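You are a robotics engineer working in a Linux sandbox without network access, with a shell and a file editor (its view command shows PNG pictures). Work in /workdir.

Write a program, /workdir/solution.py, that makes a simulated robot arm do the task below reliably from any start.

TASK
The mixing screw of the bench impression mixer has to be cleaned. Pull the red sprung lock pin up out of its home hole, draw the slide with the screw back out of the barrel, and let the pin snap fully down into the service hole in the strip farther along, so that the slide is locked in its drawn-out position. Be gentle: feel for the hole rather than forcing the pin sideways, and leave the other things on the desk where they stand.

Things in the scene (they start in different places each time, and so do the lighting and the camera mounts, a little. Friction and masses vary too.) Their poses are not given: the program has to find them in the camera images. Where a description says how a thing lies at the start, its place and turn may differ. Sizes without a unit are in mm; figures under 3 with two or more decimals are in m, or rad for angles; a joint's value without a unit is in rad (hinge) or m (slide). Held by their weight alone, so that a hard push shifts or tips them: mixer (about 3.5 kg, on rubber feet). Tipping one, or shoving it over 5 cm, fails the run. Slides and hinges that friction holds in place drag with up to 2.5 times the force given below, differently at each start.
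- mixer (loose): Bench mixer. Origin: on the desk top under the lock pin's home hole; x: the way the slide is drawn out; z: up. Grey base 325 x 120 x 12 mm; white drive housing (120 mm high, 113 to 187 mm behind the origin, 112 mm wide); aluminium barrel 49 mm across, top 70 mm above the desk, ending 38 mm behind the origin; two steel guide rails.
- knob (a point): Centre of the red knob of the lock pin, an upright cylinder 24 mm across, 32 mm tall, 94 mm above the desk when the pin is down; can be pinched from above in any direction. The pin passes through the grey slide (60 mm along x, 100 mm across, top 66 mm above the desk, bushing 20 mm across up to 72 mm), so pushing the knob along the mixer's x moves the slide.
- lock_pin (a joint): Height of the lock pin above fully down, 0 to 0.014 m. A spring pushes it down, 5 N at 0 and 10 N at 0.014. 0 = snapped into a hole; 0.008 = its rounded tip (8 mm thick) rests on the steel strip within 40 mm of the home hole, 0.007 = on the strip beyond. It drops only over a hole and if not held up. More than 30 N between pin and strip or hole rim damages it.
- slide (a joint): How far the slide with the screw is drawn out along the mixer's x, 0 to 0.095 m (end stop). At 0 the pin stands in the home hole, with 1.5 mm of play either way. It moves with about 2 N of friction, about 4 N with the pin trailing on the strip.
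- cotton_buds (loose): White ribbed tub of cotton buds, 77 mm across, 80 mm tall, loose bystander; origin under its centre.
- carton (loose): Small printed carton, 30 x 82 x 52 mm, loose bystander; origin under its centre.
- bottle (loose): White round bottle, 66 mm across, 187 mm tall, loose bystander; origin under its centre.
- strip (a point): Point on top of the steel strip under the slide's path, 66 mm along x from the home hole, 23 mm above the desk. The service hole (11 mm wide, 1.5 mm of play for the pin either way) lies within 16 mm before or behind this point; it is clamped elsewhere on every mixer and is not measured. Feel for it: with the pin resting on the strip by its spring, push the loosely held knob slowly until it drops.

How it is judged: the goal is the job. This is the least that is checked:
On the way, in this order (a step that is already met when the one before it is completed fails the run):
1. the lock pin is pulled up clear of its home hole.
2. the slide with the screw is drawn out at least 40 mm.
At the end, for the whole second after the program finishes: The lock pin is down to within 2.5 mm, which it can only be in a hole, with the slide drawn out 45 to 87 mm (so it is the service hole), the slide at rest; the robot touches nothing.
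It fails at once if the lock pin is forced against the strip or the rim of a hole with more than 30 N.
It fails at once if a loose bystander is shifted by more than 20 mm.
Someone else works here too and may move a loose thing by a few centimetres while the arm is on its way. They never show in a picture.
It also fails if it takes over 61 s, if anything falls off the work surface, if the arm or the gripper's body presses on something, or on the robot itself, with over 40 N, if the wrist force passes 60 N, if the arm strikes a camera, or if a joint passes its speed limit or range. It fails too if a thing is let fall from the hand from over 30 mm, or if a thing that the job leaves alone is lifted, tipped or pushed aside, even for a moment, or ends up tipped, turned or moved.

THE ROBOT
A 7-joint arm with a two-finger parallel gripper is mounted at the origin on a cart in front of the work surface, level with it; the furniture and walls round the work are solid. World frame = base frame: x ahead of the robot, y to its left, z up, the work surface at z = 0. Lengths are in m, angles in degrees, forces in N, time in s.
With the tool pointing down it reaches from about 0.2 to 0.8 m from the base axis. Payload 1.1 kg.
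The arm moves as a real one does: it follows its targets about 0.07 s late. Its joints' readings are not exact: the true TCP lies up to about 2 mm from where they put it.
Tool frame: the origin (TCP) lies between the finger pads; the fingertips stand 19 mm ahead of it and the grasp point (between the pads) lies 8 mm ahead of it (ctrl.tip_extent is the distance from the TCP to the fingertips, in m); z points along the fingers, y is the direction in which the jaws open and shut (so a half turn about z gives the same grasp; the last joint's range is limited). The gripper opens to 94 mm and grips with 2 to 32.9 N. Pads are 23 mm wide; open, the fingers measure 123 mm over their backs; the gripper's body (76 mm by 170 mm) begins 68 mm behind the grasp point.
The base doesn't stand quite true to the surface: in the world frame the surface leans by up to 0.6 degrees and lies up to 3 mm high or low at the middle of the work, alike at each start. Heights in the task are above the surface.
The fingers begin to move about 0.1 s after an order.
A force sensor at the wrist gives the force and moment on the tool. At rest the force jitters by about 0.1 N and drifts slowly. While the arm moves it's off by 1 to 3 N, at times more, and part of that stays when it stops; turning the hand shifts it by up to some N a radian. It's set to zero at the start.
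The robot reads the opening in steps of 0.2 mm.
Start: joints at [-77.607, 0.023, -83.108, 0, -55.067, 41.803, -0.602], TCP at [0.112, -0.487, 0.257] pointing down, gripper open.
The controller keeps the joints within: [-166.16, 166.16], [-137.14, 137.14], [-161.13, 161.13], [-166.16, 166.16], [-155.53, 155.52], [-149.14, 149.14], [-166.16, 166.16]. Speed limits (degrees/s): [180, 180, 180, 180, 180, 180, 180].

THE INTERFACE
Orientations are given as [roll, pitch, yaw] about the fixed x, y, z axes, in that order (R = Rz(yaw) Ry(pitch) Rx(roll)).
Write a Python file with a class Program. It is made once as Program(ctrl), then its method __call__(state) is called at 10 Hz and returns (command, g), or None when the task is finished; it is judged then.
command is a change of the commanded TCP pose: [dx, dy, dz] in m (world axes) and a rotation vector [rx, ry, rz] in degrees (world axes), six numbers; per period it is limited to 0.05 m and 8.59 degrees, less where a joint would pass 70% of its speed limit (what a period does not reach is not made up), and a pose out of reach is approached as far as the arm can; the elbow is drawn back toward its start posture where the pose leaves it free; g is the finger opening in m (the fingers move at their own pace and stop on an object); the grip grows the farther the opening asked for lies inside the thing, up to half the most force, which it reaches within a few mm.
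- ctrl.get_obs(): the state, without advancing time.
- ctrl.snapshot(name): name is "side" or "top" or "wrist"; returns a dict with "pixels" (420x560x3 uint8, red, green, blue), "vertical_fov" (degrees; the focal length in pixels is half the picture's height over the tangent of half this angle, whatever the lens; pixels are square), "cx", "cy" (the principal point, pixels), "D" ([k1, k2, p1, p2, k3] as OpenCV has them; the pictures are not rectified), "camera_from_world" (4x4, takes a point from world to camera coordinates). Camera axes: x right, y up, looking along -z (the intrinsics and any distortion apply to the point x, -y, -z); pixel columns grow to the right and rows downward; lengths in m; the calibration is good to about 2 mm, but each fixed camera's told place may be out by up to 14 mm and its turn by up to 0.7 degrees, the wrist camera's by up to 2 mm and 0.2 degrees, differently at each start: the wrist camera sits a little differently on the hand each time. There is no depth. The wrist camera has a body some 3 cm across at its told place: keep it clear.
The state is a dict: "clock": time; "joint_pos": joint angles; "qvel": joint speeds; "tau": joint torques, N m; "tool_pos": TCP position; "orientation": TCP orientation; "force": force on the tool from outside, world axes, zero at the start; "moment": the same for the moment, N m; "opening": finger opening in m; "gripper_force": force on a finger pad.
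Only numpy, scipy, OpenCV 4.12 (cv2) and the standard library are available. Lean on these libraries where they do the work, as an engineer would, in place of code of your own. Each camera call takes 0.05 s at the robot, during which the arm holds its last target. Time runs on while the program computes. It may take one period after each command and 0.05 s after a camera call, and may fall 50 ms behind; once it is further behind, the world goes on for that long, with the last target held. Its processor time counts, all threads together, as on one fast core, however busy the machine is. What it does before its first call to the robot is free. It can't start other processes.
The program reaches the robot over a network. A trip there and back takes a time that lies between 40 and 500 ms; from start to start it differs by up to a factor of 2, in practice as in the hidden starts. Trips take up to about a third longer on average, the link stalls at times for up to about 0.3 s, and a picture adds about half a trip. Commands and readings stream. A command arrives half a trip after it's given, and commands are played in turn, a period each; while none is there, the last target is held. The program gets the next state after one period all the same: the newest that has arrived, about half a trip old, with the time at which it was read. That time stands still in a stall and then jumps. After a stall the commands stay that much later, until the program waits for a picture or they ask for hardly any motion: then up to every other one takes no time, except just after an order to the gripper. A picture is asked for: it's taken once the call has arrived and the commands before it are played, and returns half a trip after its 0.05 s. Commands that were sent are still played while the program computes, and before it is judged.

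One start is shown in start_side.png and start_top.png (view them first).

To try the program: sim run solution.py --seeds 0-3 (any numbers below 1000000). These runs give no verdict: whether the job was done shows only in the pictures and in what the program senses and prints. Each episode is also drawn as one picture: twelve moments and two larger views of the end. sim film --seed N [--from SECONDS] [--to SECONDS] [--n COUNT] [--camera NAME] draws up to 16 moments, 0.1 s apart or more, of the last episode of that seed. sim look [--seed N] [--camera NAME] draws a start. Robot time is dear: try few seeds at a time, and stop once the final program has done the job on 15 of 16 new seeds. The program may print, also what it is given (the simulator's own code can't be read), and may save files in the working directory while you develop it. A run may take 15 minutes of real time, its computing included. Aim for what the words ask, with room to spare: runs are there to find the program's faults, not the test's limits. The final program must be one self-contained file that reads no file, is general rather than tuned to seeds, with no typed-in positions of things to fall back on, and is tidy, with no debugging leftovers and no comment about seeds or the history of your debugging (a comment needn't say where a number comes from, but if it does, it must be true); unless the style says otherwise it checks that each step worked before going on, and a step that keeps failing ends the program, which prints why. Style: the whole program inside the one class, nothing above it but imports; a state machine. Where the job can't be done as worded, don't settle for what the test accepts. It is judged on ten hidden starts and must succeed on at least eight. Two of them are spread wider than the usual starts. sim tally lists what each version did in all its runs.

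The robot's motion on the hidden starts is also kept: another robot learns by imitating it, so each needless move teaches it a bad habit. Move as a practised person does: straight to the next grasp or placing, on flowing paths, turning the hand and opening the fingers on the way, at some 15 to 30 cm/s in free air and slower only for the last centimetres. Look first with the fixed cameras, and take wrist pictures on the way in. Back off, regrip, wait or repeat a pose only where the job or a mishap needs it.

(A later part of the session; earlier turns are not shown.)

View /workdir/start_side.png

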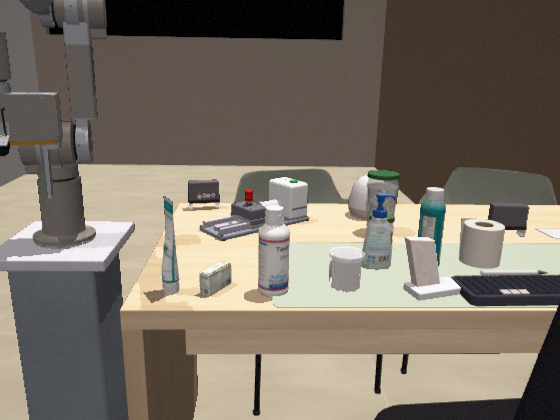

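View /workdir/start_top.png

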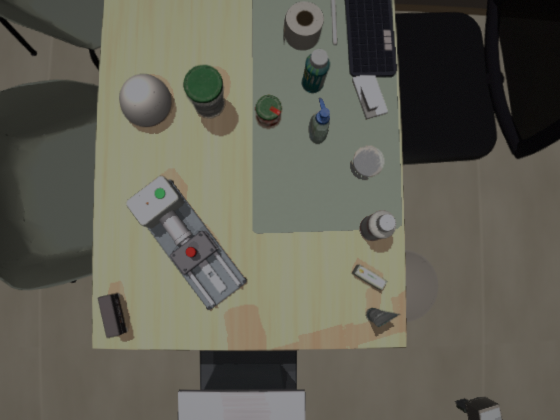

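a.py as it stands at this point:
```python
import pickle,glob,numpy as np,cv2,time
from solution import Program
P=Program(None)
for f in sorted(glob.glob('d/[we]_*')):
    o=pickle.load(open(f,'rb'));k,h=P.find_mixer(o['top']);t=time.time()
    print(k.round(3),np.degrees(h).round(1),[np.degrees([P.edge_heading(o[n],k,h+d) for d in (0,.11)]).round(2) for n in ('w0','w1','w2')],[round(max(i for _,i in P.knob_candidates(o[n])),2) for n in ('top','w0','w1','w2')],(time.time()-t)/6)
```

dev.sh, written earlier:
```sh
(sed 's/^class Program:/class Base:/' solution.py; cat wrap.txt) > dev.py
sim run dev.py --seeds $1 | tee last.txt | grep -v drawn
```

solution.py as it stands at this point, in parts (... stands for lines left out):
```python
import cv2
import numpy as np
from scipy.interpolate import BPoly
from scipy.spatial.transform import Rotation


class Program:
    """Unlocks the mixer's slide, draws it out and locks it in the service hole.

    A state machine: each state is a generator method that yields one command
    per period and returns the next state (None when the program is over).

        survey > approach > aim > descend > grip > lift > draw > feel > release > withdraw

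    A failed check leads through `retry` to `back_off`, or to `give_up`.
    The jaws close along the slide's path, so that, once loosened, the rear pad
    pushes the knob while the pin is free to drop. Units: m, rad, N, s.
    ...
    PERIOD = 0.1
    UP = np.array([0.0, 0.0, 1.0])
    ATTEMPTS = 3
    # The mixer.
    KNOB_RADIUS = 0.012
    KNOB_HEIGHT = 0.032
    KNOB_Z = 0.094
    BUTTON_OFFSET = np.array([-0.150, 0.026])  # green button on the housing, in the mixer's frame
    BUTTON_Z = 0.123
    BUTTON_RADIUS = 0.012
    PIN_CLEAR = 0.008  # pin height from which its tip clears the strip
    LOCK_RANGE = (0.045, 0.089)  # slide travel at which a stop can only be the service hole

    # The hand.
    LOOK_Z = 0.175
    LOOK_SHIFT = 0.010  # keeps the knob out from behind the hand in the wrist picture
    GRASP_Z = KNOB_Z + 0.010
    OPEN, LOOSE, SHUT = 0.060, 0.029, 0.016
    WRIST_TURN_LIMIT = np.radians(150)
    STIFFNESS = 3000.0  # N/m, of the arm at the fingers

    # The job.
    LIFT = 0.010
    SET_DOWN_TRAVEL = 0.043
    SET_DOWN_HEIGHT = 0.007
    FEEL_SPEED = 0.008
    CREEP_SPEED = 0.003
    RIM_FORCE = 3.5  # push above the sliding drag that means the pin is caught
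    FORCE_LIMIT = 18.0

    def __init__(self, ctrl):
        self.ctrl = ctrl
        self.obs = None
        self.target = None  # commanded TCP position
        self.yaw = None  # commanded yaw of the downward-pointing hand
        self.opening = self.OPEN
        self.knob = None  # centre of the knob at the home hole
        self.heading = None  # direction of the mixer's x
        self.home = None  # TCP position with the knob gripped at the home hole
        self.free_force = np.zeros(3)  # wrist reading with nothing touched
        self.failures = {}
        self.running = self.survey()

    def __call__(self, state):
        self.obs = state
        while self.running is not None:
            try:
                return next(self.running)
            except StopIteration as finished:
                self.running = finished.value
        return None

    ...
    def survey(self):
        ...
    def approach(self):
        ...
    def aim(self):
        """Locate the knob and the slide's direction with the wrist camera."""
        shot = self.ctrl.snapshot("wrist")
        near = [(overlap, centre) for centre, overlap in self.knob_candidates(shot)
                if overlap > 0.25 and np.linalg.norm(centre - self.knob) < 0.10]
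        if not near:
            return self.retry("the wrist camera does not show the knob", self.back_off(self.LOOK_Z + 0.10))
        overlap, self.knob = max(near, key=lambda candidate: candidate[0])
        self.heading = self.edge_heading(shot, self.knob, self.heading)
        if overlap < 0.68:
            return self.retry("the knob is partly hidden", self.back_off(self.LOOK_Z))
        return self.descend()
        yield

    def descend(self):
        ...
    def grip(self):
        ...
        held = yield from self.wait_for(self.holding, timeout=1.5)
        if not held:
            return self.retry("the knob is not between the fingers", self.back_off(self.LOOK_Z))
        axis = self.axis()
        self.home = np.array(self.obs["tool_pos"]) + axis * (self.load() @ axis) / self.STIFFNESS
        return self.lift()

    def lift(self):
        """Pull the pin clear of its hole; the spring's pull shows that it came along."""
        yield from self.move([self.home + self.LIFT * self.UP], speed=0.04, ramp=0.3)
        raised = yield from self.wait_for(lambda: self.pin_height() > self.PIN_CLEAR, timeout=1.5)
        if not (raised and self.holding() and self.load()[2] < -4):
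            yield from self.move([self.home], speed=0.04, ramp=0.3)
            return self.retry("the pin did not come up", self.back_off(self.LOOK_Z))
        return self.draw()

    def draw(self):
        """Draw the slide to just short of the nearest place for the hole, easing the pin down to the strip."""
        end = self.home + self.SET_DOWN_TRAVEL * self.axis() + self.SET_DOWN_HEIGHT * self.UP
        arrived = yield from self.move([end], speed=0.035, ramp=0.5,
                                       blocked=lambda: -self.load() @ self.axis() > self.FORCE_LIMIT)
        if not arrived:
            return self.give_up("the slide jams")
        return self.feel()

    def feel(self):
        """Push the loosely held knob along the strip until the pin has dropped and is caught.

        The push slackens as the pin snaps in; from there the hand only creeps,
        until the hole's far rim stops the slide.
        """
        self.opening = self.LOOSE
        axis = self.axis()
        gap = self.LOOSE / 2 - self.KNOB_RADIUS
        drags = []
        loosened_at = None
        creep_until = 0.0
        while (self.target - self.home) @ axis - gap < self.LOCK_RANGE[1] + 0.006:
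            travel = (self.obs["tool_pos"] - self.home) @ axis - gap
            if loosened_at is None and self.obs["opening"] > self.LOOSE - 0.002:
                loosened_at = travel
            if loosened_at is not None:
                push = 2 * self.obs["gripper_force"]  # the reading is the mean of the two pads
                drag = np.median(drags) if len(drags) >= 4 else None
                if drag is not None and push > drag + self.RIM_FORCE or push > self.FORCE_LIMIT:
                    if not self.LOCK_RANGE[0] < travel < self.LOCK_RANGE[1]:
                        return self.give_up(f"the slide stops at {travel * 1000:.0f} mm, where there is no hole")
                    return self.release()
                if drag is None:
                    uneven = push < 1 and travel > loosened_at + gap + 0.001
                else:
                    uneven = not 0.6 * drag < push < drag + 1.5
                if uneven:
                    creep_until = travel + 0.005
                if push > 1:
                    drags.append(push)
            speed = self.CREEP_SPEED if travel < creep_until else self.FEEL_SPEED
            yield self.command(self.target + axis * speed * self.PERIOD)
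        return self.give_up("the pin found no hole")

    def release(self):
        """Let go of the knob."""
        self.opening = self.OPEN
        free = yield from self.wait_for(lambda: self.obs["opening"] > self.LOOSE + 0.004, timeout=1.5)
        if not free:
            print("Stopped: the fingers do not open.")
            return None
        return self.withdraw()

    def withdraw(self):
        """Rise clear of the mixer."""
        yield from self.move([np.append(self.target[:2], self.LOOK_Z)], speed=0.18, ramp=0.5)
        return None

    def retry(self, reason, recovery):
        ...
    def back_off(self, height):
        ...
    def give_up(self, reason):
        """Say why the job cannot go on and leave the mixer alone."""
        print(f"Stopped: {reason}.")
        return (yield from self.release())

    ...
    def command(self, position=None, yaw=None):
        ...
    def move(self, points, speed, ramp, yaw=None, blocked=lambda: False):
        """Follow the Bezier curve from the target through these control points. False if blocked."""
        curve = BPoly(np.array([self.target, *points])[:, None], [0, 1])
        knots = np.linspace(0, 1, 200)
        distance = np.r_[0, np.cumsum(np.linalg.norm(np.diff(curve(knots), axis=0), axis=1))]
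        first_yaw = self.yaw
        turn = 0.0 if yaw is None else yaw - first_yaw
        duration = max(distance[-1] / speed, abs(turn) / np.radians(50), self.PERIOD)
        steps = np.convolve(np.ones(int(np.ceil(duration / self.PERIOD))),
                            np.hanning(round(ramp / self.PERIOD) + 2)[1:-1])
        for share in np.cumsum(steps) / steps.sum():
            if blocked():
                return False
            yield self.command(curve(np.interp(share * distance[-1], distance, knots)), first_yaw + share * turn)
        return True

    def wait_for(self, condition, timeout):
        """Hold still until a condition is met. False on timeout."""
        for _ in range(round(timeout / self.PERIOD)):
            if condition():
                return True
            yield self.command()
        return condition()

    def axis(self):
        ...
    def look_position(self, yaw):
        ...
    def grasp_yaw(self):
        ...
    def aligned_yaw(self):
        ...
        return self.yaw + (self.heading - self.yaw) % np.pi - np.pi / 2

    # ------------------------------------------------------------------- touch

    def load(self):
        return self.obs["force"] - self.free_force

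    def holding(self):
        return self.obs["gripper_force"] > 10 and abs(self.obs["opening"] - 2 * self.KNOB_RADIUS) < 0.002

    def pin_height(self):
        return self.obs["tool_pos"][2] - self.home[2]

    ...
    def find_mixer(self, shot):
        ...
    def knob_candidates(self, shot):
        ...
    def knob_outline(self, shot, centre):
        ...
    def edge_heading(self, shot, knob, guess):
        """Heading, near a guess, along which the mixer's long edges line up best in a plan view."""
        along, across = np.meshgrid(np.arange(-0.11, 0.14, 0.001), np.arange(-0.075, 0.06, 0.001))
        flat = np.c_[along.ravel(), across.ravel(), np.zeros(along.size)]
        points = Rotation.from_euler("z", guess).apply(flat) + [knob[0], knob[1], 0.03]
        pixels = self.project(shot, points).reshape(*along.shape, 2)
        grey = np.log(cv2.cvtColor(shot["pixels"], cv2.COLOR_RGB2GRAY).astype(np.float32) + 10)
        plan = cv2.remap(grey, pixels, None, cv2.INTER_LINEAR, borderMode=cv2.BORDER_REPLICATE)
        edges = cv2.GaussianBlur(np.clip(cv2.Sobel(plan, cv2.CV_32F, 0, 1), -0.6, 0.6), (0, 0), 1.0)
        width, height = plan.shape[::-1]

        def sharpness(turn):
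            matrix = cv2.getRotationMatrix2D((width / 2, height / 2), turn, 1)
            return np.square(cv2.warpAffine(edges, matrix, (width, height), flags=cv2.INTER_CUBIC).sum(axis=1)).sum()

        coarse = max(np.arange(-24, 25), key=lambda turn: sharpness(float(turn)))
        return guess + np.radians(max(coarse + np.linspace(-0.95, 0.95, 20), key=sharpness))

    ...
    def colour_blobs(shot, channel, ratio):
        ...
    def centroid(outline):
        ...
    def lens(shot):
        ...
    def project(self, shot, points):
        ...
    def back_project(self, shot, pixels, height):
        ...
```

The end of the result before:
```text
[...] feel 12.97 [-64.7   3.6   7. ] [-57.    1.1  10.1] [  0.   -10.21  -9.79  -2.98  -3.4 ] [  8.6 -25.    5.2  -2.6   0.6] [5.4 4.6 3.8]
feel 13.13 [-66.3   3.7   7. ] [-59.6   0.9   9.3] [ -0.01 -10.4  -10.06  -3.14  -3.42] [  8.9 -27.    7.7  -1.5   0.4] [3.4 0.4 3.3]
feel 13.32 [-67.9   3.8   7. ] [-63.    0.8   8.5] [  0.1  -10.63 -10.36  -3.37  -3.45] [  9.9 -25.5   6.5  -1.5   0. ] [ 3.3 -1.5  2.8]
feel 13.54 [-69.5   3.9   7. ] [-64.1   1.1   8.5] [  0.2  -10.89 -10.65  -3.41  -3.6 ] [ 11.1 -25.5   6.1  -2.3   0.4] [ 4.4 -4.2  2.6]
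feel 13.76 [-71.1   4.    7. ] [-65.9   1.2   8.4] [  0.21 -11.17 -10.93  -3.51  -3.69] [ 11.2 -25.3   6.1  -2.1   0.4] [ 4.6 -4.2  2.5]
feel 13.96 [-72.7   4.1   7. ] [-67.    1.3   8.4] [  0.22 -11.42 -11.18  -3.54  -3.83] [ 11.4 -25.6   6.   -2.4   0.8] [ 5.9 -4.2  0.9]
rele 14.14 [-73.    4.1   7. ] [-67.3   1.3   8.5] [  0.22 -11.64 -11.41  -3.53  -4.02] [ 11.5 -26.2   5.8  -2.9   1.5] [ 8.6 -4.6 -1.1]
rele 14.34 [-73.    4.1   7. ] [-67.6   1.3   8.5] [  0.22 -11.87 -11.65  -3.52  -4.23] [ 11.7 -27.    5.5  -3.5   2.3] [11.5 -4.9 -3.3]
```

```bash
cd /workdir; cat > ed.py <<'E'
import re
s=open('solution.py').read()
def rep(a,b):
    global s
    assert s.count(a)==1,a
    s=s.replace(a,b)
def between(a,b,new):
    global s
    i=s.index(a);j=s.index(b,i);s=s[:i]+new+s[j:]
rep("import cv2\n","from collections import deque\n\nimport cv2\n")
rep('''each state is a generator method that yields one command
    per period and returns the next state (None when the program is over).''','''each state is a method that yields one command per period
    for as long as it lasts, and returns the next state (None at the end).''')
between("    PIN_CLEAR =","    LOCK_RANGE","    PIN_CLEAR = 0.0085  # pin height from which its tip clears the strip\n")
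rep("(0.045, 0.089)","(0.045, 0.090)")
between("    STIFFNESS =","    def __init__",'''    STIFFNESS = 3000.0  # N/m, of the arm at the fingers
    GIVE = 0.0005  # m/s per N, by which the hand yields to side loads while it grips
    RESPONSE_TIME = 0.7  # from a command until its effect under load has been read

    # The job.
    LIFT_HEIGHT = 0.010
    CARRY_HEIGHT = 0.008
    SET_DOWN_TRAVEL = 0.045
    DRAW_SPEED = 0.035
    FEEL_SPEED = 0.008
    CREEP_SPEED = 0.004
    RIM_FORCE = 3.0  # push above the sliding drag that means the pin is caught
    FORCE_LIMIT = 18.0

''')
rep("        self.ctrl = ctrl\n","        cv2.setNumThreads(1)\n        self.ctrl = ctrl\n")
rep("        self.failures = {}\n","""        self.rises = deque(maxlen=round(self.RESPONSE_TIME / self.PERIOD))  # commanded, not yet read back
        self.fresh = True  # False while the link stalls
        self.failures = {}
""")
rep("        self.obs = state\n","        self.fresh = self.obs is None or state[\"clock\"] > self.obs[\"clock\"]\n        self.obs = state\n")
rep("        return self.descend()\n        yield\n","        return self.descend()\n")
between("    def lift(self)","    def release(self)",'''    def lift(self):
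        """Pull the pin clear of its hole; the spring's pull shows that it came along."""
        self.rises.clear()
        for _ in range(round(3.0 / self.PERIOD)):
            pull = -self.load()[2]
            if not self.holding() or pull > self.FORCE_LIMIT:
                break
            if self.pin_height() > self.PIN_CLEAR and pull > 4:
                return self.draw()
            yield self.carry(self.LIFT_HEIGHT)
        return self.retry("the pin did not come up", self.back_off(self.LOOK_Z))

    def draw(self):
        """Draw the slide to just short of the nearest place for the hole, easing the pin down to the strip."""
        distance = self.SET_DOWN_TRAVEL - (self.target - self.home) @ self.axis()
        for share in self.step_shares(distance / self.DRAW_SPEED, ramp=0.4):
            if -self.load() @ self.axis() > self.FORCE_LIMIT:
                return self.give_up("the slide jams")
            yield self.carry(self.CARRY_HEIGHT, advance=share * distance)
        if not self.holding():
            return self.give_up("the knob slipped out of the fingers")
        return self.feel(direction=1)

    def feel(self, direction):
        """Push the loosely held knob along the strip until the pin has dropped and is caught.

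        The push slackens as the pin snaps in; from there the hand only creeps,
        until the hole's far rim stops the slide.
        """
        self.opening = self.LOOSE
        way = direction * self.axis()
        gap = self.LOOSE / 2 - self.KNOB_RADIUS
        nearest, farthest = self.LOCK_RANGE
        drags = []
        creep_until = -np.inf
        for _ in range(round(15.0 / self.PERIOD)):
            progress = (self.obs["tool_pos"] - self.home) @ way - gap
            travel = direction * progress
            if travel > farthest if direction > 0 else travel < nearest:
                break
            if self.fresh and self.obs["opening"] > self.LOOSE - 0.002:
                push = 2 * self.obs["gripper_force"]  # the reading is the mean of the two pads
                if push > self.FORCE_LIMIT and not nearest < travel < farthest:
                    return self.give_up(f"the slide jams at {travel * 1000:.0f} mm")
                # A pad that rubs the knob downward adds to the drag.
                net_push = push - 0.5 * max(self.load()[2], 0)
                drag = np.median(drags) if len(drags) >= 3 else self.FORCE_LIMIT / 2
                if (net_push > drag + self.RIM_FORCE or push > self.FORCE_LIMIT) and nearest < travel < farthest:
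                    return self.release()
                if len(drags) >= 3 and (push < 0.7 * drag or net_push > drag + 1):
                    creep_until = progress + 0.005
                if push > 1.5:
                    drags.append(push)
            speed = self.CREEP_SPEED if progress < creep_until else self.FEEL_SPEED
            yield self.command(self.target + way * speed * self.PERIOD)
        return self.retry("the pin found no hole", self.feel(-direction))

''')
rep("np.append(self.target[:2], self.LOOK_Z)], speed=0.18","np.append(self.target[:2], max(self.target[2], self.LOOK_Z))], speed=0.18")
rep("return (yield from self.release())","return self.release()")
between("        duration = max(distance","            if blocked():",'''        duration = max(distance[-1] / speed, abs(turn) / np.radians(50))
        for share in np.cumsum(self.step_shares(duration, ramp)):
''')
rep("    def wait_for(",'''    def step_shares(self, duration, ramp):
        """Each period's share of a move that takes this long at full speed, with a smooth start and stop."""
        steps = np.convolve(np.ones(int(duration / self.PERIOD) + 1), np.hanning(round(ramp / self.PERIOD) + 2)[1:-1])
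        return steps / steps.sum()

    def carry(self, height, advance=0.0):
        """One period's command with the knob gripped: steer the pin to a height and yield to side loads.

        Under load the arm stays several mm off its target, so the height is
        steered on the reading, counting the rises that are still under way.
        """
        axis = self.axis()
        step = advance * axis
        if self.fresh:
            rise = np.clip(0.4 * (height - self.pin_height() - sum(self.rises)), -0.003, 0.003)
            self.rises.append(rise)
            side_load = self.load() * [1, 1, 0]
            if advance:
                side_load -= axis * (side_load @ axis)
            step += rise * self.UP + side_load * self.GIVE * self.PERIOD
        return self.command(self.target + step)

    def wait_for(''')
between("        along, across = np.meshgrid","        grey =",'''        width, height, cell = 250, 135, 0.001
        along, across, _ = Rotation.from_euler("z", guess).as_matrix().T
        corner = np.append(knob[:2], 0.03) - 0.11 * along - height * cell / 2 * across
        plan_to_world = np.vstack([np.c_[cell * along, cell * across, corner], [0, 0, 1]])
        plan_to_camera = np.diag([1, -1, -1]) @ np.asarray(shot["camera_from_world"])[:3] @ plan_to_world
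        maps = cv2.initUndistortRectifyMap(*self.lens(shot), np.linalg.inv(plan_to_camera), np.eye(3),
                                           (width, height), cv2.CV_32FC1)
''')
rep("cv2.remap(grey, pixels, None,","cv2.remap(grey, *maps,")
rep("        width, height = plan.shape[::-1]\n","")
open('solution.py','w').write(s)
E
python3 ed.py; python3 a.py; bash dev.sh 0-3; python3 plot.py
```

View /workdir/m0.png

```text
[0.546 0.094 0.094] -175.0 [array([-175.66, -175.66]), array([-174.36, -174.26]), array([-174.76, -174.66])] [0.77, 0.85, 0.37, 0.45] 0.07624681790669759
[0.601 0.028 0.094] -210.6 [array([-209.75, -209.55]), array([-209.65, -207.45]), array([-209.75, -209.15])] [0.76, 0.84, 0.42, 0.43] 0.045466343561808266
[0.601 0.028 0.094] -210.6 [array([-210.15, -210.05]), array([-209.65, -209.55]), array([-209.65, -209.35])] [0.76, 0.83, 0.85, 0.85] 0.03870932261149088
[0.546 0.094 0.094] -175.0 [array([-175.46, -175.46]), array([-175.76, -176.06]), array([-175.36, -175.26])] [0.77, 0.83, 0.84, 0.87] 0.04102317492167155
[ 0.604 -0.044  0.094] -187.6 [array([-187.42, -186.91]), array([-187.42, -187.31]), array([-187.32, -187.21])] [0.76, 0.8, 0.81, 0.82] 0.03373257319132487
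seed 0: ran (19.5 s, 0.08 s of it while the program computed)
  peaks (forces smoothed over 0.04 s; joint_speed as a share of its limit): {'wrist_N': 17.94, 'joint_speed': 0.3}
  printed:
    d/r_1799223752518897.pkl
seed 1: ran (17.92 s, 0.41 s of it while the program computed)
  peaks (forces smoothed over 0.04 s; joint_speed as a share of its limit): {'wrist_N': 13.59, 'joint_speed': 0.25}
  printed:
    d/r_1799223752483501.pkl
seed 2: ran (17.37 s, 0.07 s of it while the program computed)
  peaks (forces smoothed over 0.04 s; joint_speed as a share of its limit): {'wrist_N': 12.81, 'joint_speed': 0.25}
  printed:
    d/r_1799223752917324.pkl
seed 3: ran (15.75 s)
  peaks (forces smoothed over 0.04 s; joint_speed as a share of its limit): {'wrist_N': 12.26, 'joint_speed': 0.28}
  printed:
    d/r_1799223747728406.pkl
4 run
0 top->wrist [-5.9 -0.3] 0.8 knob [0.595 0.028] hd 150 j7 127 home [-0.6  0.2 11.1] maxpush 8.7 drag 2.8 stop 79.8
1 top->wrist [ 13.9 -15.8] -0.1 knob [0.56  0.079] hd 185 j7 93 home [ 3.8  0.4 10.8] maxpush 12.6 drag 6.4 stop 61.8
2 top->wrist [-9. -2.] 0.3 knob [ 0.595 -0.046] hd 173 j7 93 home [ 0.   0.4 10.8] maxpush 8.6 drag 3.3 stop 72.5
3 top->wrist [2.9 9.2] -0.7 knob [0.512 0.064] hd 170 j7 109 home [ 1.1 -0.3 10.8] maxpush 9.6 drag 3.7 stop 56.1
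```

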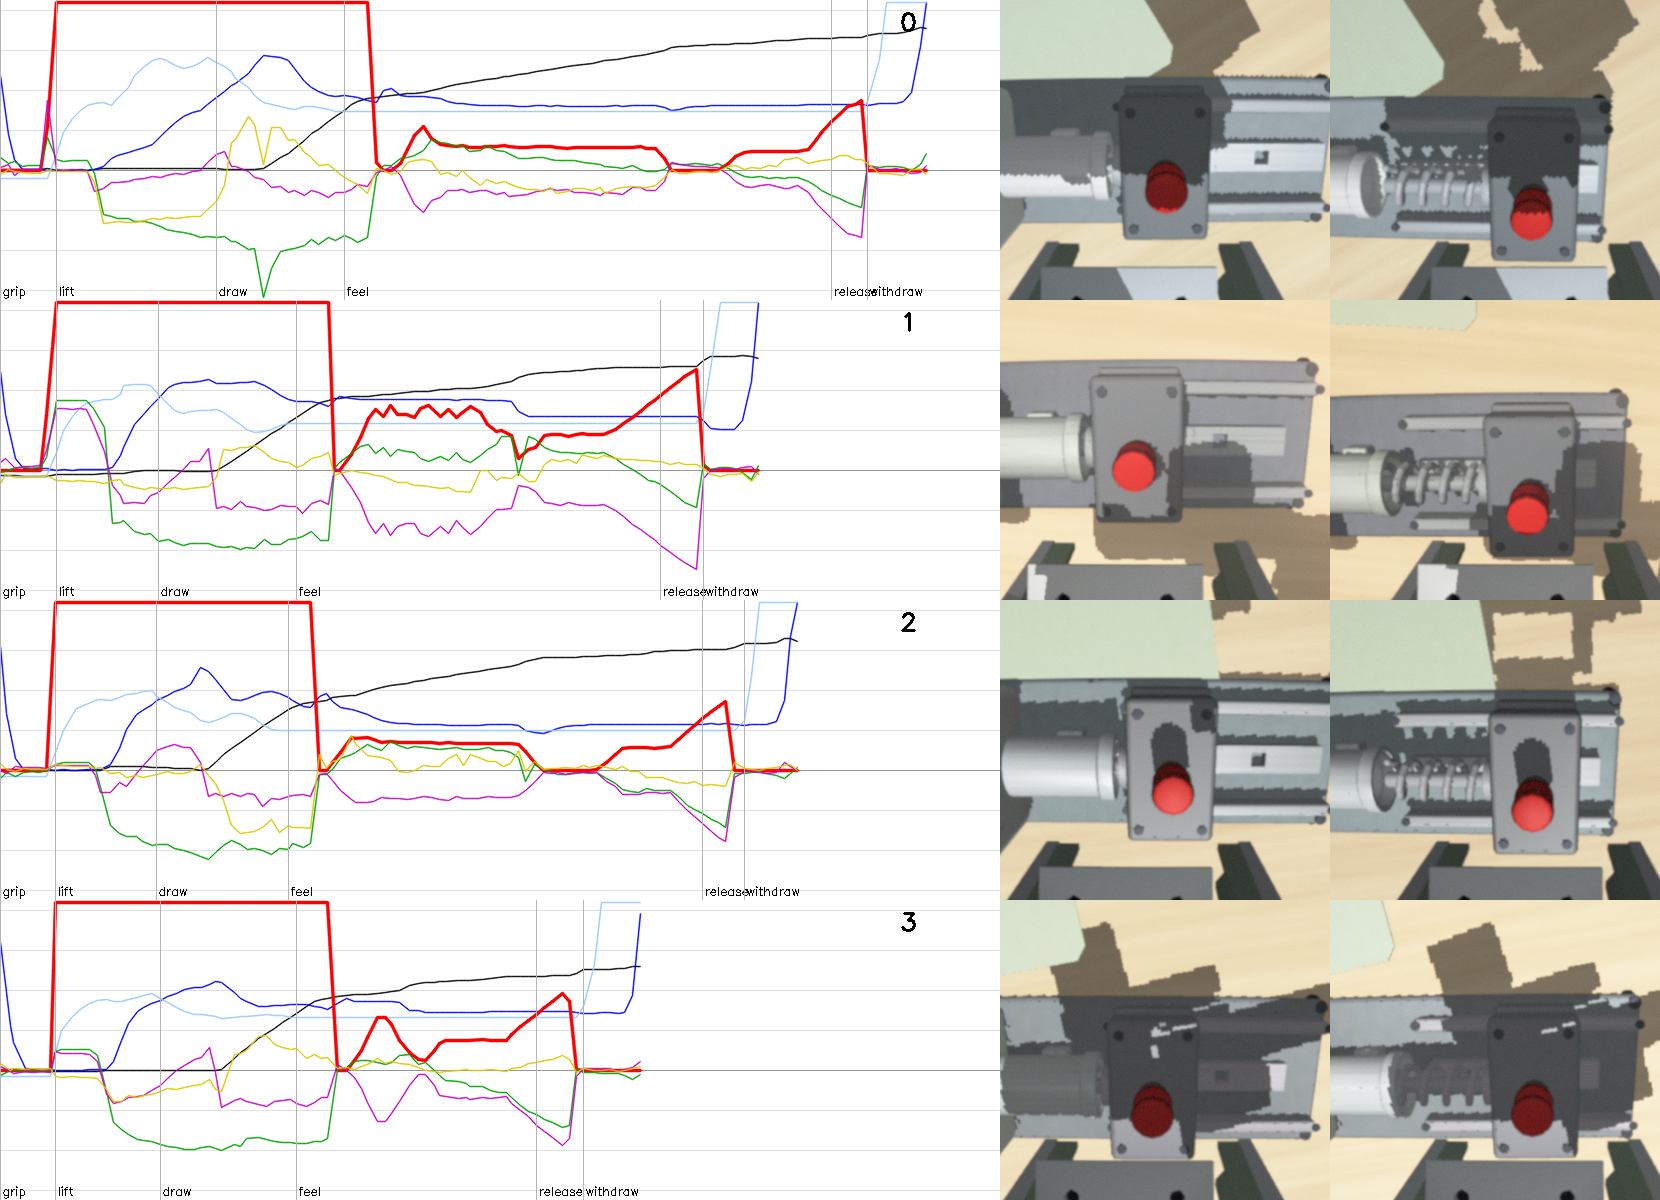

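```bash
cd /workdir; cat > ed2.py <<'E'
exec(open('ed.py').read().split('rep("import cv2')[0])
between("    CREEP_SPEED =","    FORCE_LIMIT",'''    CREEP_SPEED = 0.004
    TOUCH_SPEED = 0.002
    RIM_MARGIN = 4.5  # push above the sliding drag that means the pin is caught
    RIM_PUSH_RANGE = (7.5, 11.5)
''')
between("        drags = []","        return self.retry(\"the pin found no hole\"",'''        drags = []
        creep_until = -np.inf
        speed = self.FEEL_SPEED
        for _ in range(round(15.0 / self.PERIOD)):
            progress = (self.obs["tool_pos"] - self.home) @ way - gap
            travel = direction * progress
            if progress > max(direction * nearest, direction * farthest):
                break
            if self.fresh and self.obs["opening"] > self.LOOSE - 0.002:
                push = 2 * self.obs["gripper_force"]  # the reading is the mean of the two pads
                headroom = self.rim_push(drags) - push
                if headroom < 0 and nearest < travel < farthest:
                    return self.release()
                if push > self.FORCE_LIMIT:
                    return self.give_up(f"the slide jams at {travel * 1000:.0f} mm")
                if len(drags) >= 3 and push < 0.5 * np.median(drags):
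                    creep_until = progress + 0.005
                if push > 1.5:
                    drags.append(push)
                top_speed = self.CREEP_SPEED if progress < creep_until else self.FEEL_SPEED
                speed = np.interp(headroom, [1.0, 4.0], [self.TOUCH_SPEED, top_speed])
            yield self.command(self.target + way * speed * self.PERIOD)
''')
rep("    def holding(self)",'''    def rim_push(self, drags):
        """The push that only a pin caught in a hole withstands, given the pushes felt so far."""
        drag = np.median(drags) if len(drags) >= 8 else np.inf
        rubbing = 0.5 * np.clip(self.load()[2], 0, 10)  # a pad that rubs the knob downward adds to the drag
        return np.clip(drag + self.RIM_MARGIN, *self.RIM_PUSH_RANGE) + rubbing

    def holding(self)''')
open('solution.py','w').write(s)
E
python3 ed2.py
for s in $(seq 100 147); do sim look --seed $s --camera top; done | awk '{print $2}' > looks.txt
cat > t.py <<'E'
import pickle,glob,numpy as np,cv2
from solution import Program
P=Program(None);s=dict(pickle.load(open(sorted(glob.glob('d/w_*'))[0],'rb'))['top']);ims=[]
for i,f in enumerate(open('looks.txt').read().split()):
    im=cv2.imread(f);s['pixels']=im[...,::-1].copy();r=P.find_mixer(s)
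    if r is None: print(100+i,'NONE')
    else:
        k,h=r;a=P.project(s,np.array([k,k+.13*np.array([np.cos(h),np.sin(h),0])])).astype(int);cv2.line(im,a[0],a[1],(255,255,0))
        print(100+i,k[:2].round(2),round(np.degrees(h)%360),sorted(round(o,2) for _,o in P.knob_candidates(s)),end=' | ')
    ims.append(im[90:330,120:330])
cv2.imwrite('m.png',np.vstack([np.hstack(ims[i:i+8]) for i in range(0,48,8)]))
E
python3 t.py; echo; bash dev.sh 4-7; python3 plot.py
```

View /workdir/m.png

View /workdir/m0.png

```text
100 [0.57 0.07] 134 [0.27, 0.67] | 101 [0.53 0.11] 207 [0.34, 0.71] | 102 [0.54 0.05] 193 [0.33, 0.68] | 103 [ 0.5  -0.05] 189 [0.36, 0.8] | 104 [0.49 0.19] 173 [0.34, 0.74] | 105 [0.54 0.06] 186 [0.36, 0.75] | 106 [ 0.49 -0.09] 143 [0.34, 0.78] | 107 [0.51 0.09] 218 [0.36, 0.75] | 108 [0.55 0.14] 172 [0.37, 0.75] | 109 [0.5 0.2] 188 [0.37, 0.71] | 110 [0.6  0.12] 194 [0.32, 0.78] | 111 [0.52 0.07] 220 [0.37, 0.83] | 112 [0.49 0.12] 165 [0.33, 0.76] | 113 [ 0.58 -0.01] 207 [0.36, 0.68] | 114 [ 0.58 -0.13] 193 [0.36, 0.78] | 115 [0.52 0.16] 185 [0.37, 0.61] | 116 [0.56 0.1 ] 188 [0.25, 0.73] | 117 [0.55 0.05] 157 [0.34, 0.74] | 118 [0.5  0.17] 156 [0.35, 0.72] | 119 [0.47 0.22] 186 [0.35, 0.69] | 120 [0.53 0.08] 204 [0.34, 0.72] | 121 [0.57 0.07] 195 [0.24, 0.71] | 122 [0.55 0.1 ] 151 [0.26, 0.69] | 123 [0.58 0.02] 186 [0.33, 0.77] | 124 [0.51 0.05] 185 [0.36, 0.79] | 125 [0.6  0.03] 137 [0.31, 0.63] | 126 [0.6  0.13] 182 [0.36, 0.71] | 127 [ 0.55 -0.05] 182 [0.35, 0.74] | 128 [0.61 0.  ] 164 [0.36, 0.79] | 129 [0.51 0.08] 222 [0.33, 0.78] | 130 [ 0.54 -0.08] 188 [0.37, 0.78] | 131 [0.63 0.12] 141 [0.35, 0.72] | 132 [0.62 0.19] 201 [0.33, 0.77] | 133 [0.55 0.07] 199 [0.27, 0.71] | 134 [0.5  0.01] 188 [0.32, 0.82] | 135 [0.62 0.06] 221 [0.32, 0.71] | 136 [0.6  0.01] 162 [0.36, 0.69] | 137 [ 0.49 -0.11] 197 [0.37, 0.79] | 138 [ 0.57 -0.01] 214 [0.25, 0.7] | 139 [ 0.58 -0.06] 161 [0.3, 0.8] | 140 [0.49 0.16] 165 [0.34, 0.75] | 141 [0.48 0.24] 181 [0.35, 0.72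] | 142 [0.57 0.02] 220 [0.33, 0.72] | 143 [0.52 0.03] 181 [0.29, 0.72] | 144 [0.52 0.02] 169 [0.3, 0.71] | 145 [0.59 0.09] 185 [0.33, 0.71] | 146 [0.5  0.01] 194 [0.28, 0.74] | 147 [0.56 0.18] 203 [0.37, 0.76] | 
seed 4: ran (19.06 s)
  peaks (forces smoothed over 0.04 s; joint_speed as a share of its limit): {'wrist_N': 13.45, 'joint_speed': 0.31}
  printed:
    d/r_1799224002903790.pkl
seed 5: ran (14.99 s)
  peaks (forces smoothed over 0.04 s; joint_speed as a share of its limit): {'wrist_N': 12.5, 'joint_speed': 0.3}
  printed:
    d/r_1799224000109960.pkl
seed 6: ran (18.68 s)
  peaks (forces smoothed over 0.04 s; joint_speed as a share of its limit): {'wrist_N': 13.69, 'joint_speed': 0.28}
  printed:
    d/r_1799224003430811.pkl
seed 7: ran (17.85 s)
  peaks (forces smoothed over 0.04 s; joint_speed as a share of its limit): {'wrist_N': 12.23, 'joint_speed': 0.28}
  printed:
    d/r_1799224002565793.pkl
4 run
4 top->wrist [10.9 -6.7] 0.4 knob [0.494 0.039] hd 156 j7 123 home [ 1.7  0.3 10.8] maxpush 9.2 drag 2.6 stop 72.5
5 top->wrist [ 1.2 -2.4] 0.4 knob [0.558 0.029] hd 153 j7 123 home [ 0.6  0.3 10.8] maxpush 10.0 drag 3.9 stop 55.0
6 top->wrist [2.2 3.5] -0.0 knob [0.616 0.029] hd 156 j7 121 home [-0.   0.3 10.9] maxpush 12.1 drag 5.0 stop 85.1
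7 top->wrist [1.8 0.8] -0.4 knob [0.55  0.205] hd 180 j7 113 home [ 0.4  0.3 10.9] maxpush 9.5 drag 2.5 stop 63.4
```

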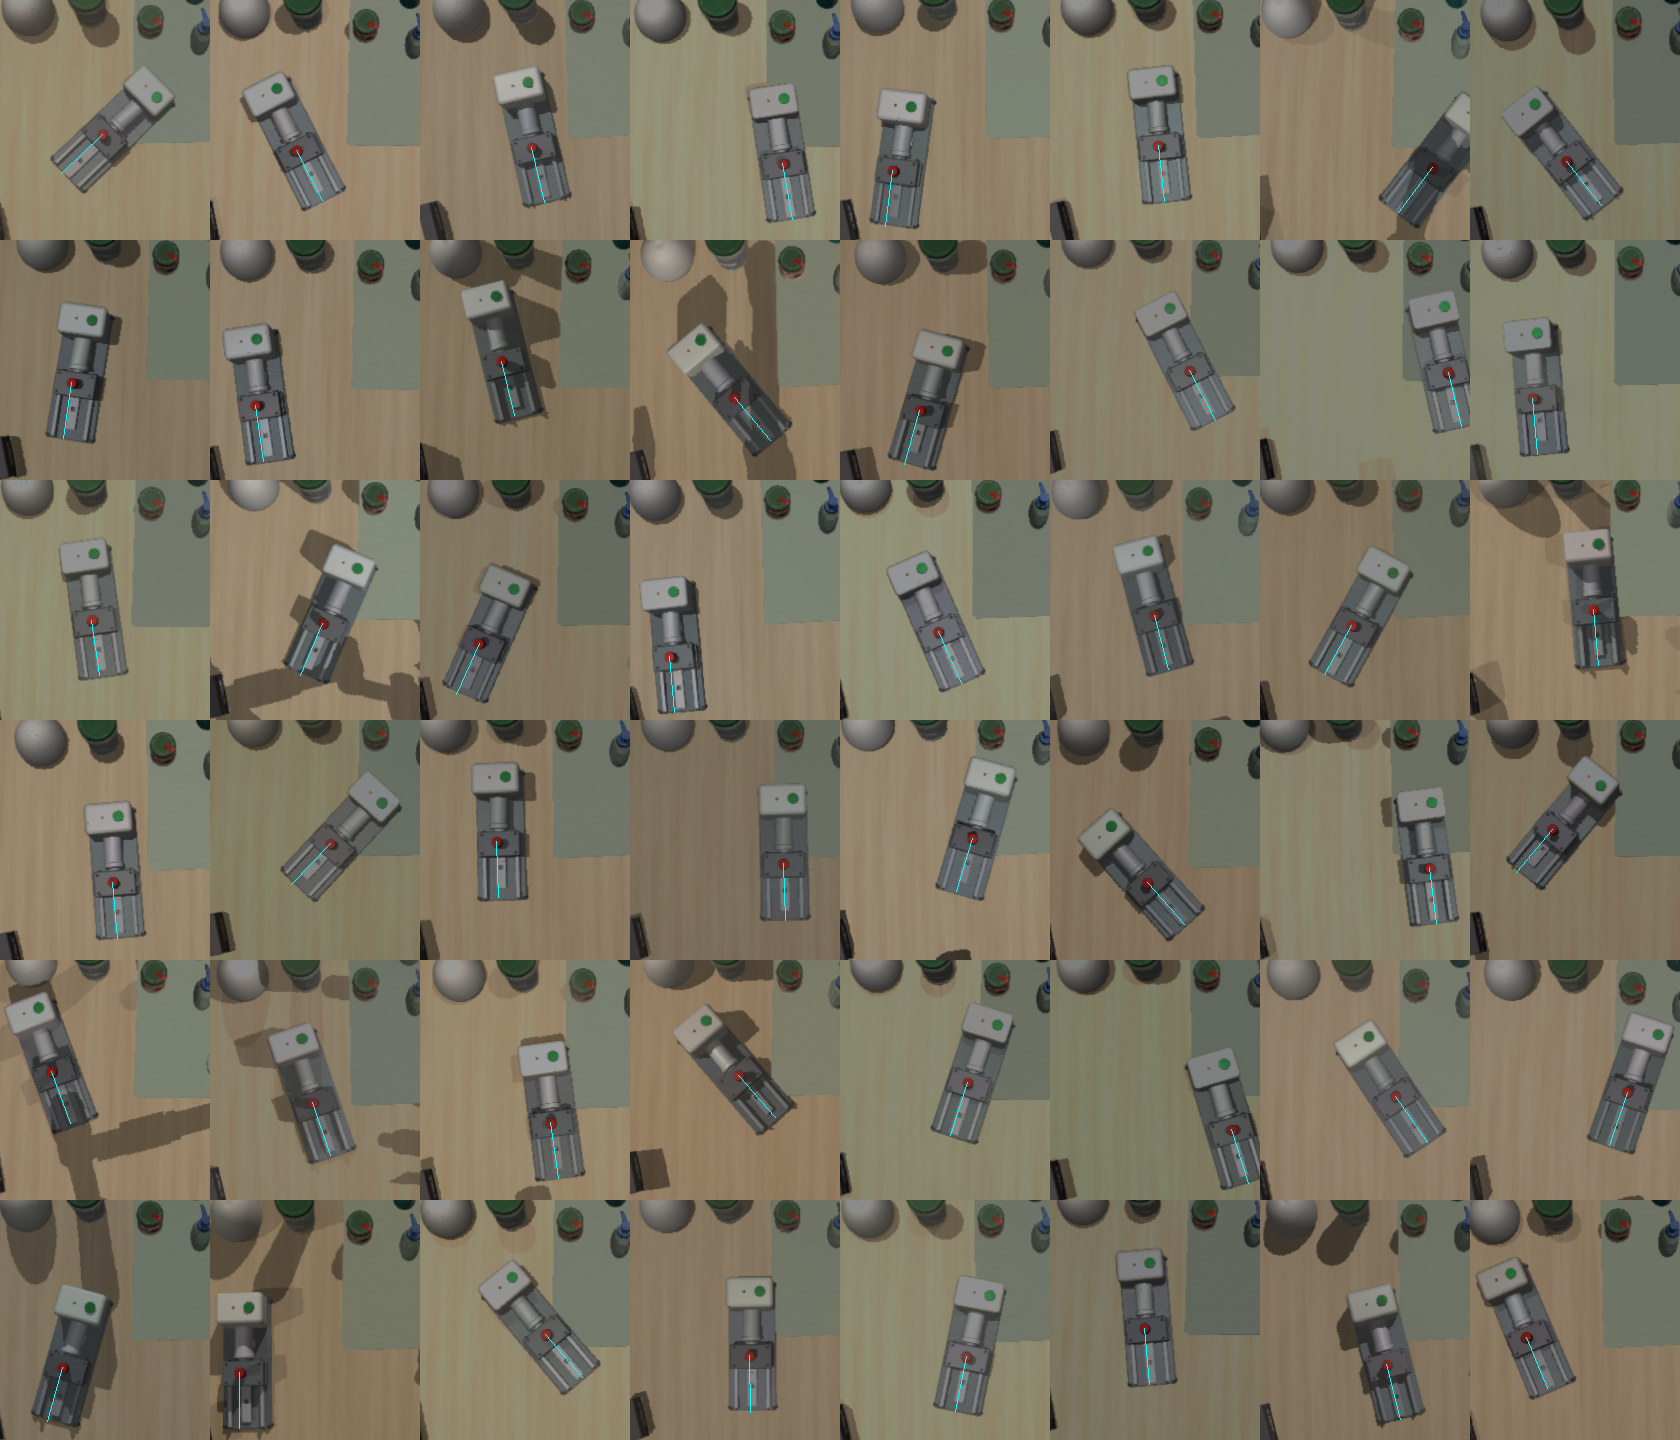

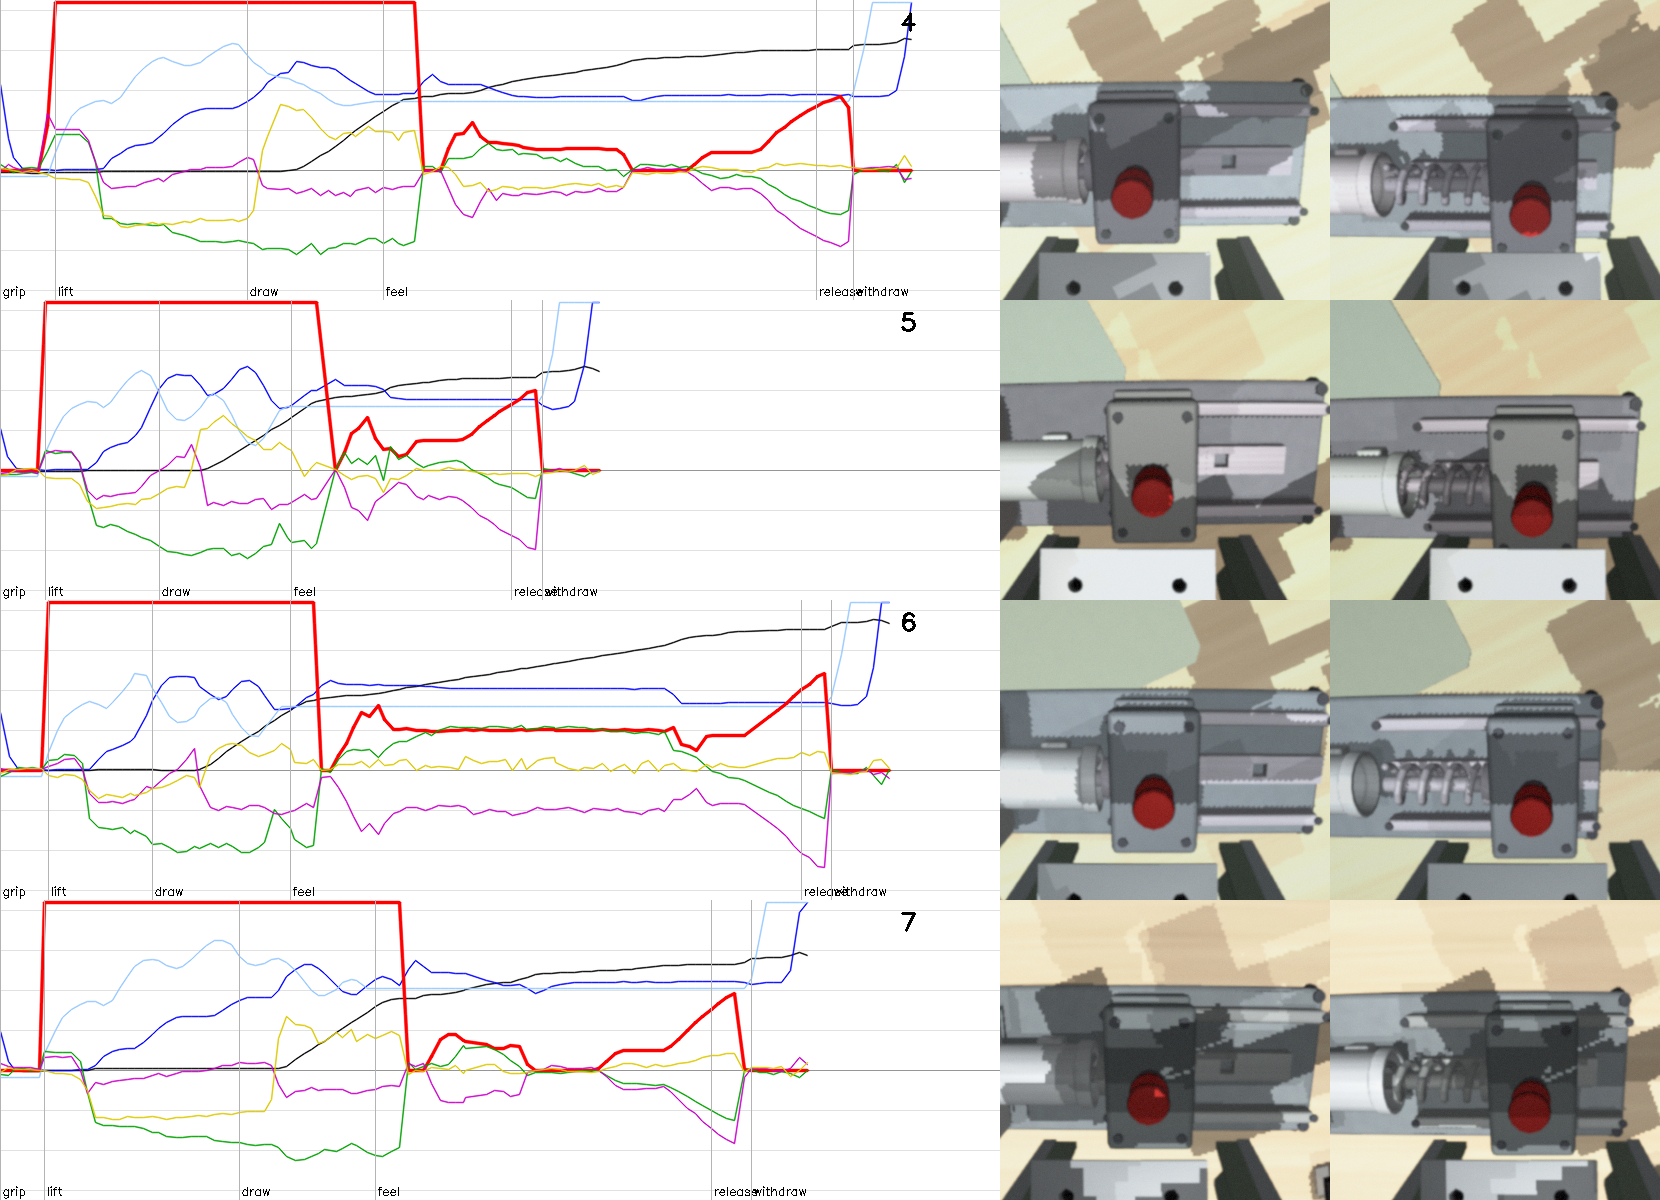

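```bash
cd /workdir; cat > ed3.py <<'E'
exec(open('ed.py').read().split('rep("import cv2')[0])
rep("range(round(3.0 / self.PERIOD))","range(round(5.0 / self.PERIOD))")
rep("self.carry(self.LIFT_HEIGHT)","self.carry(self.LIFT_HEIGHT, gain=0.4)")
rep("self.carry(self.CARRY_HEIGHT, advance","self.carry(self.CARRY_HEIGHT, gain=0.2, advance")
rep("def carry(self, height, advance","def carry(self, height, gain, advance")
rep("np.clip(0.4 * (height","np.clip(gain * (height")
rep("RESPONSE_TIME = 0.7","RESPONSE_TIME = 0.6")
open('solution.py','w').write(s)
E
python3 ed3.py
inj(){ (sed 's/^class Program:/class Base0:/' solution.py; printf "\nclass Base(Base0):\n$2\n"; cat wrap.txt) > inj$1.py; sim run inj$1.py --seeds $1 > inj$1.txt; }
inj 100 "    WRIST_TURN_LIMIT=np.radians(100)"
inj 114 "    def find_mixer(s,shot):\n        k,h=super().find_mixer(shot);return k+[.02,-.055,0],h+.15"
inj 111 "    def descend(s):\n        if not s.failures: s.knob=s.knob+.03*np.cross(s.UP,s.axis())\n        return super().descend()"
inj 141 "    def find_mixer(s,shot):\n        k,h=super().find_mixer(shot);return k+[-.045,.035,0],h-.15"
cat inj100.txt inj114.txt inj111.txt inj141.txt > last.txt; cat last.txt; python3 plot.py
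```

View /workdir/m0.png

```text
seed 100: ran (19.31 s)
  peaks (forces smoothed over 0.04 s; joint_speed as a share of its limit): {'wrist_N': 17.34, 'joint_speed': 0.21}
  printed:
    d/r_1799224063136131.pkl
seed 100 drawn, picture: /workdir/pics/film_20_100.png
1 run
seed 114: ran (18.6 s)
  peaks (forces smoothed over 0.04 s; joint_speed as a share of its limit): {'wrist_N': 12.41, 'joint_speed': 0.19}
  printed:
    Trying again: the wrist camera does not show the knob.
    d/r_1799224088247973.pkl
seed 114 drawn, picture: /workdir/pics/film_21_114.png
1 run
seed 111: ran (21.93 s)
  peaks (forces smoothed over 0.04 s; joint_speed as a share of its limit): {'wrist_N': 13.86, 'joint_speed': 0.23}
  printed:
    Trying again: the knob is not between the fingers.
    d/r_1799224111815819.pkl
seed 111 drawn, picture: /workdir/pics/film_22_111.png
1 run
seed 141: ran (17.94 s)
  peaks (forces smoothed over 0.04 s; joint_speed as a share of its limit): {'wrist_N': 12.98, 'joint_speed': 0.34}
  printed:
    d/r_1799224132792781.pkl
seed 141 drawn, picture: /workdir/pics/film_23_141.png
1 run
100 top->wrist [ 3.9 21.9] 0.3 knob [0.555 0.04 ] hd 135 j7 -34 home [-1.  -0.3 11.1] maxpush 9.1 drag 3.1 stop 82.5
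114 top->wrist [-0.8 68.5] -8.5 knob [ 0.562 -0.139] hd 194 j7 57 home [ 0.7  0.5 11. ] maxpush 11.6 drag 4.9 stop 72.3
111 top->wrist [ 2.5 12.1] 0.7 knob [0.522 0.067] hd 219 j7 52 home [ 1.2  0.4 11. ] maxpush 11.5 drag 5.2 stop 77.9
141 top->wrist [ 53.6 -25.1] 8.7 knob [0.485 0.206] hd 181 j7 115 home [-0.1  0.3 11.1] maxpush 10.2 drag 3.9 stop 70.8
```

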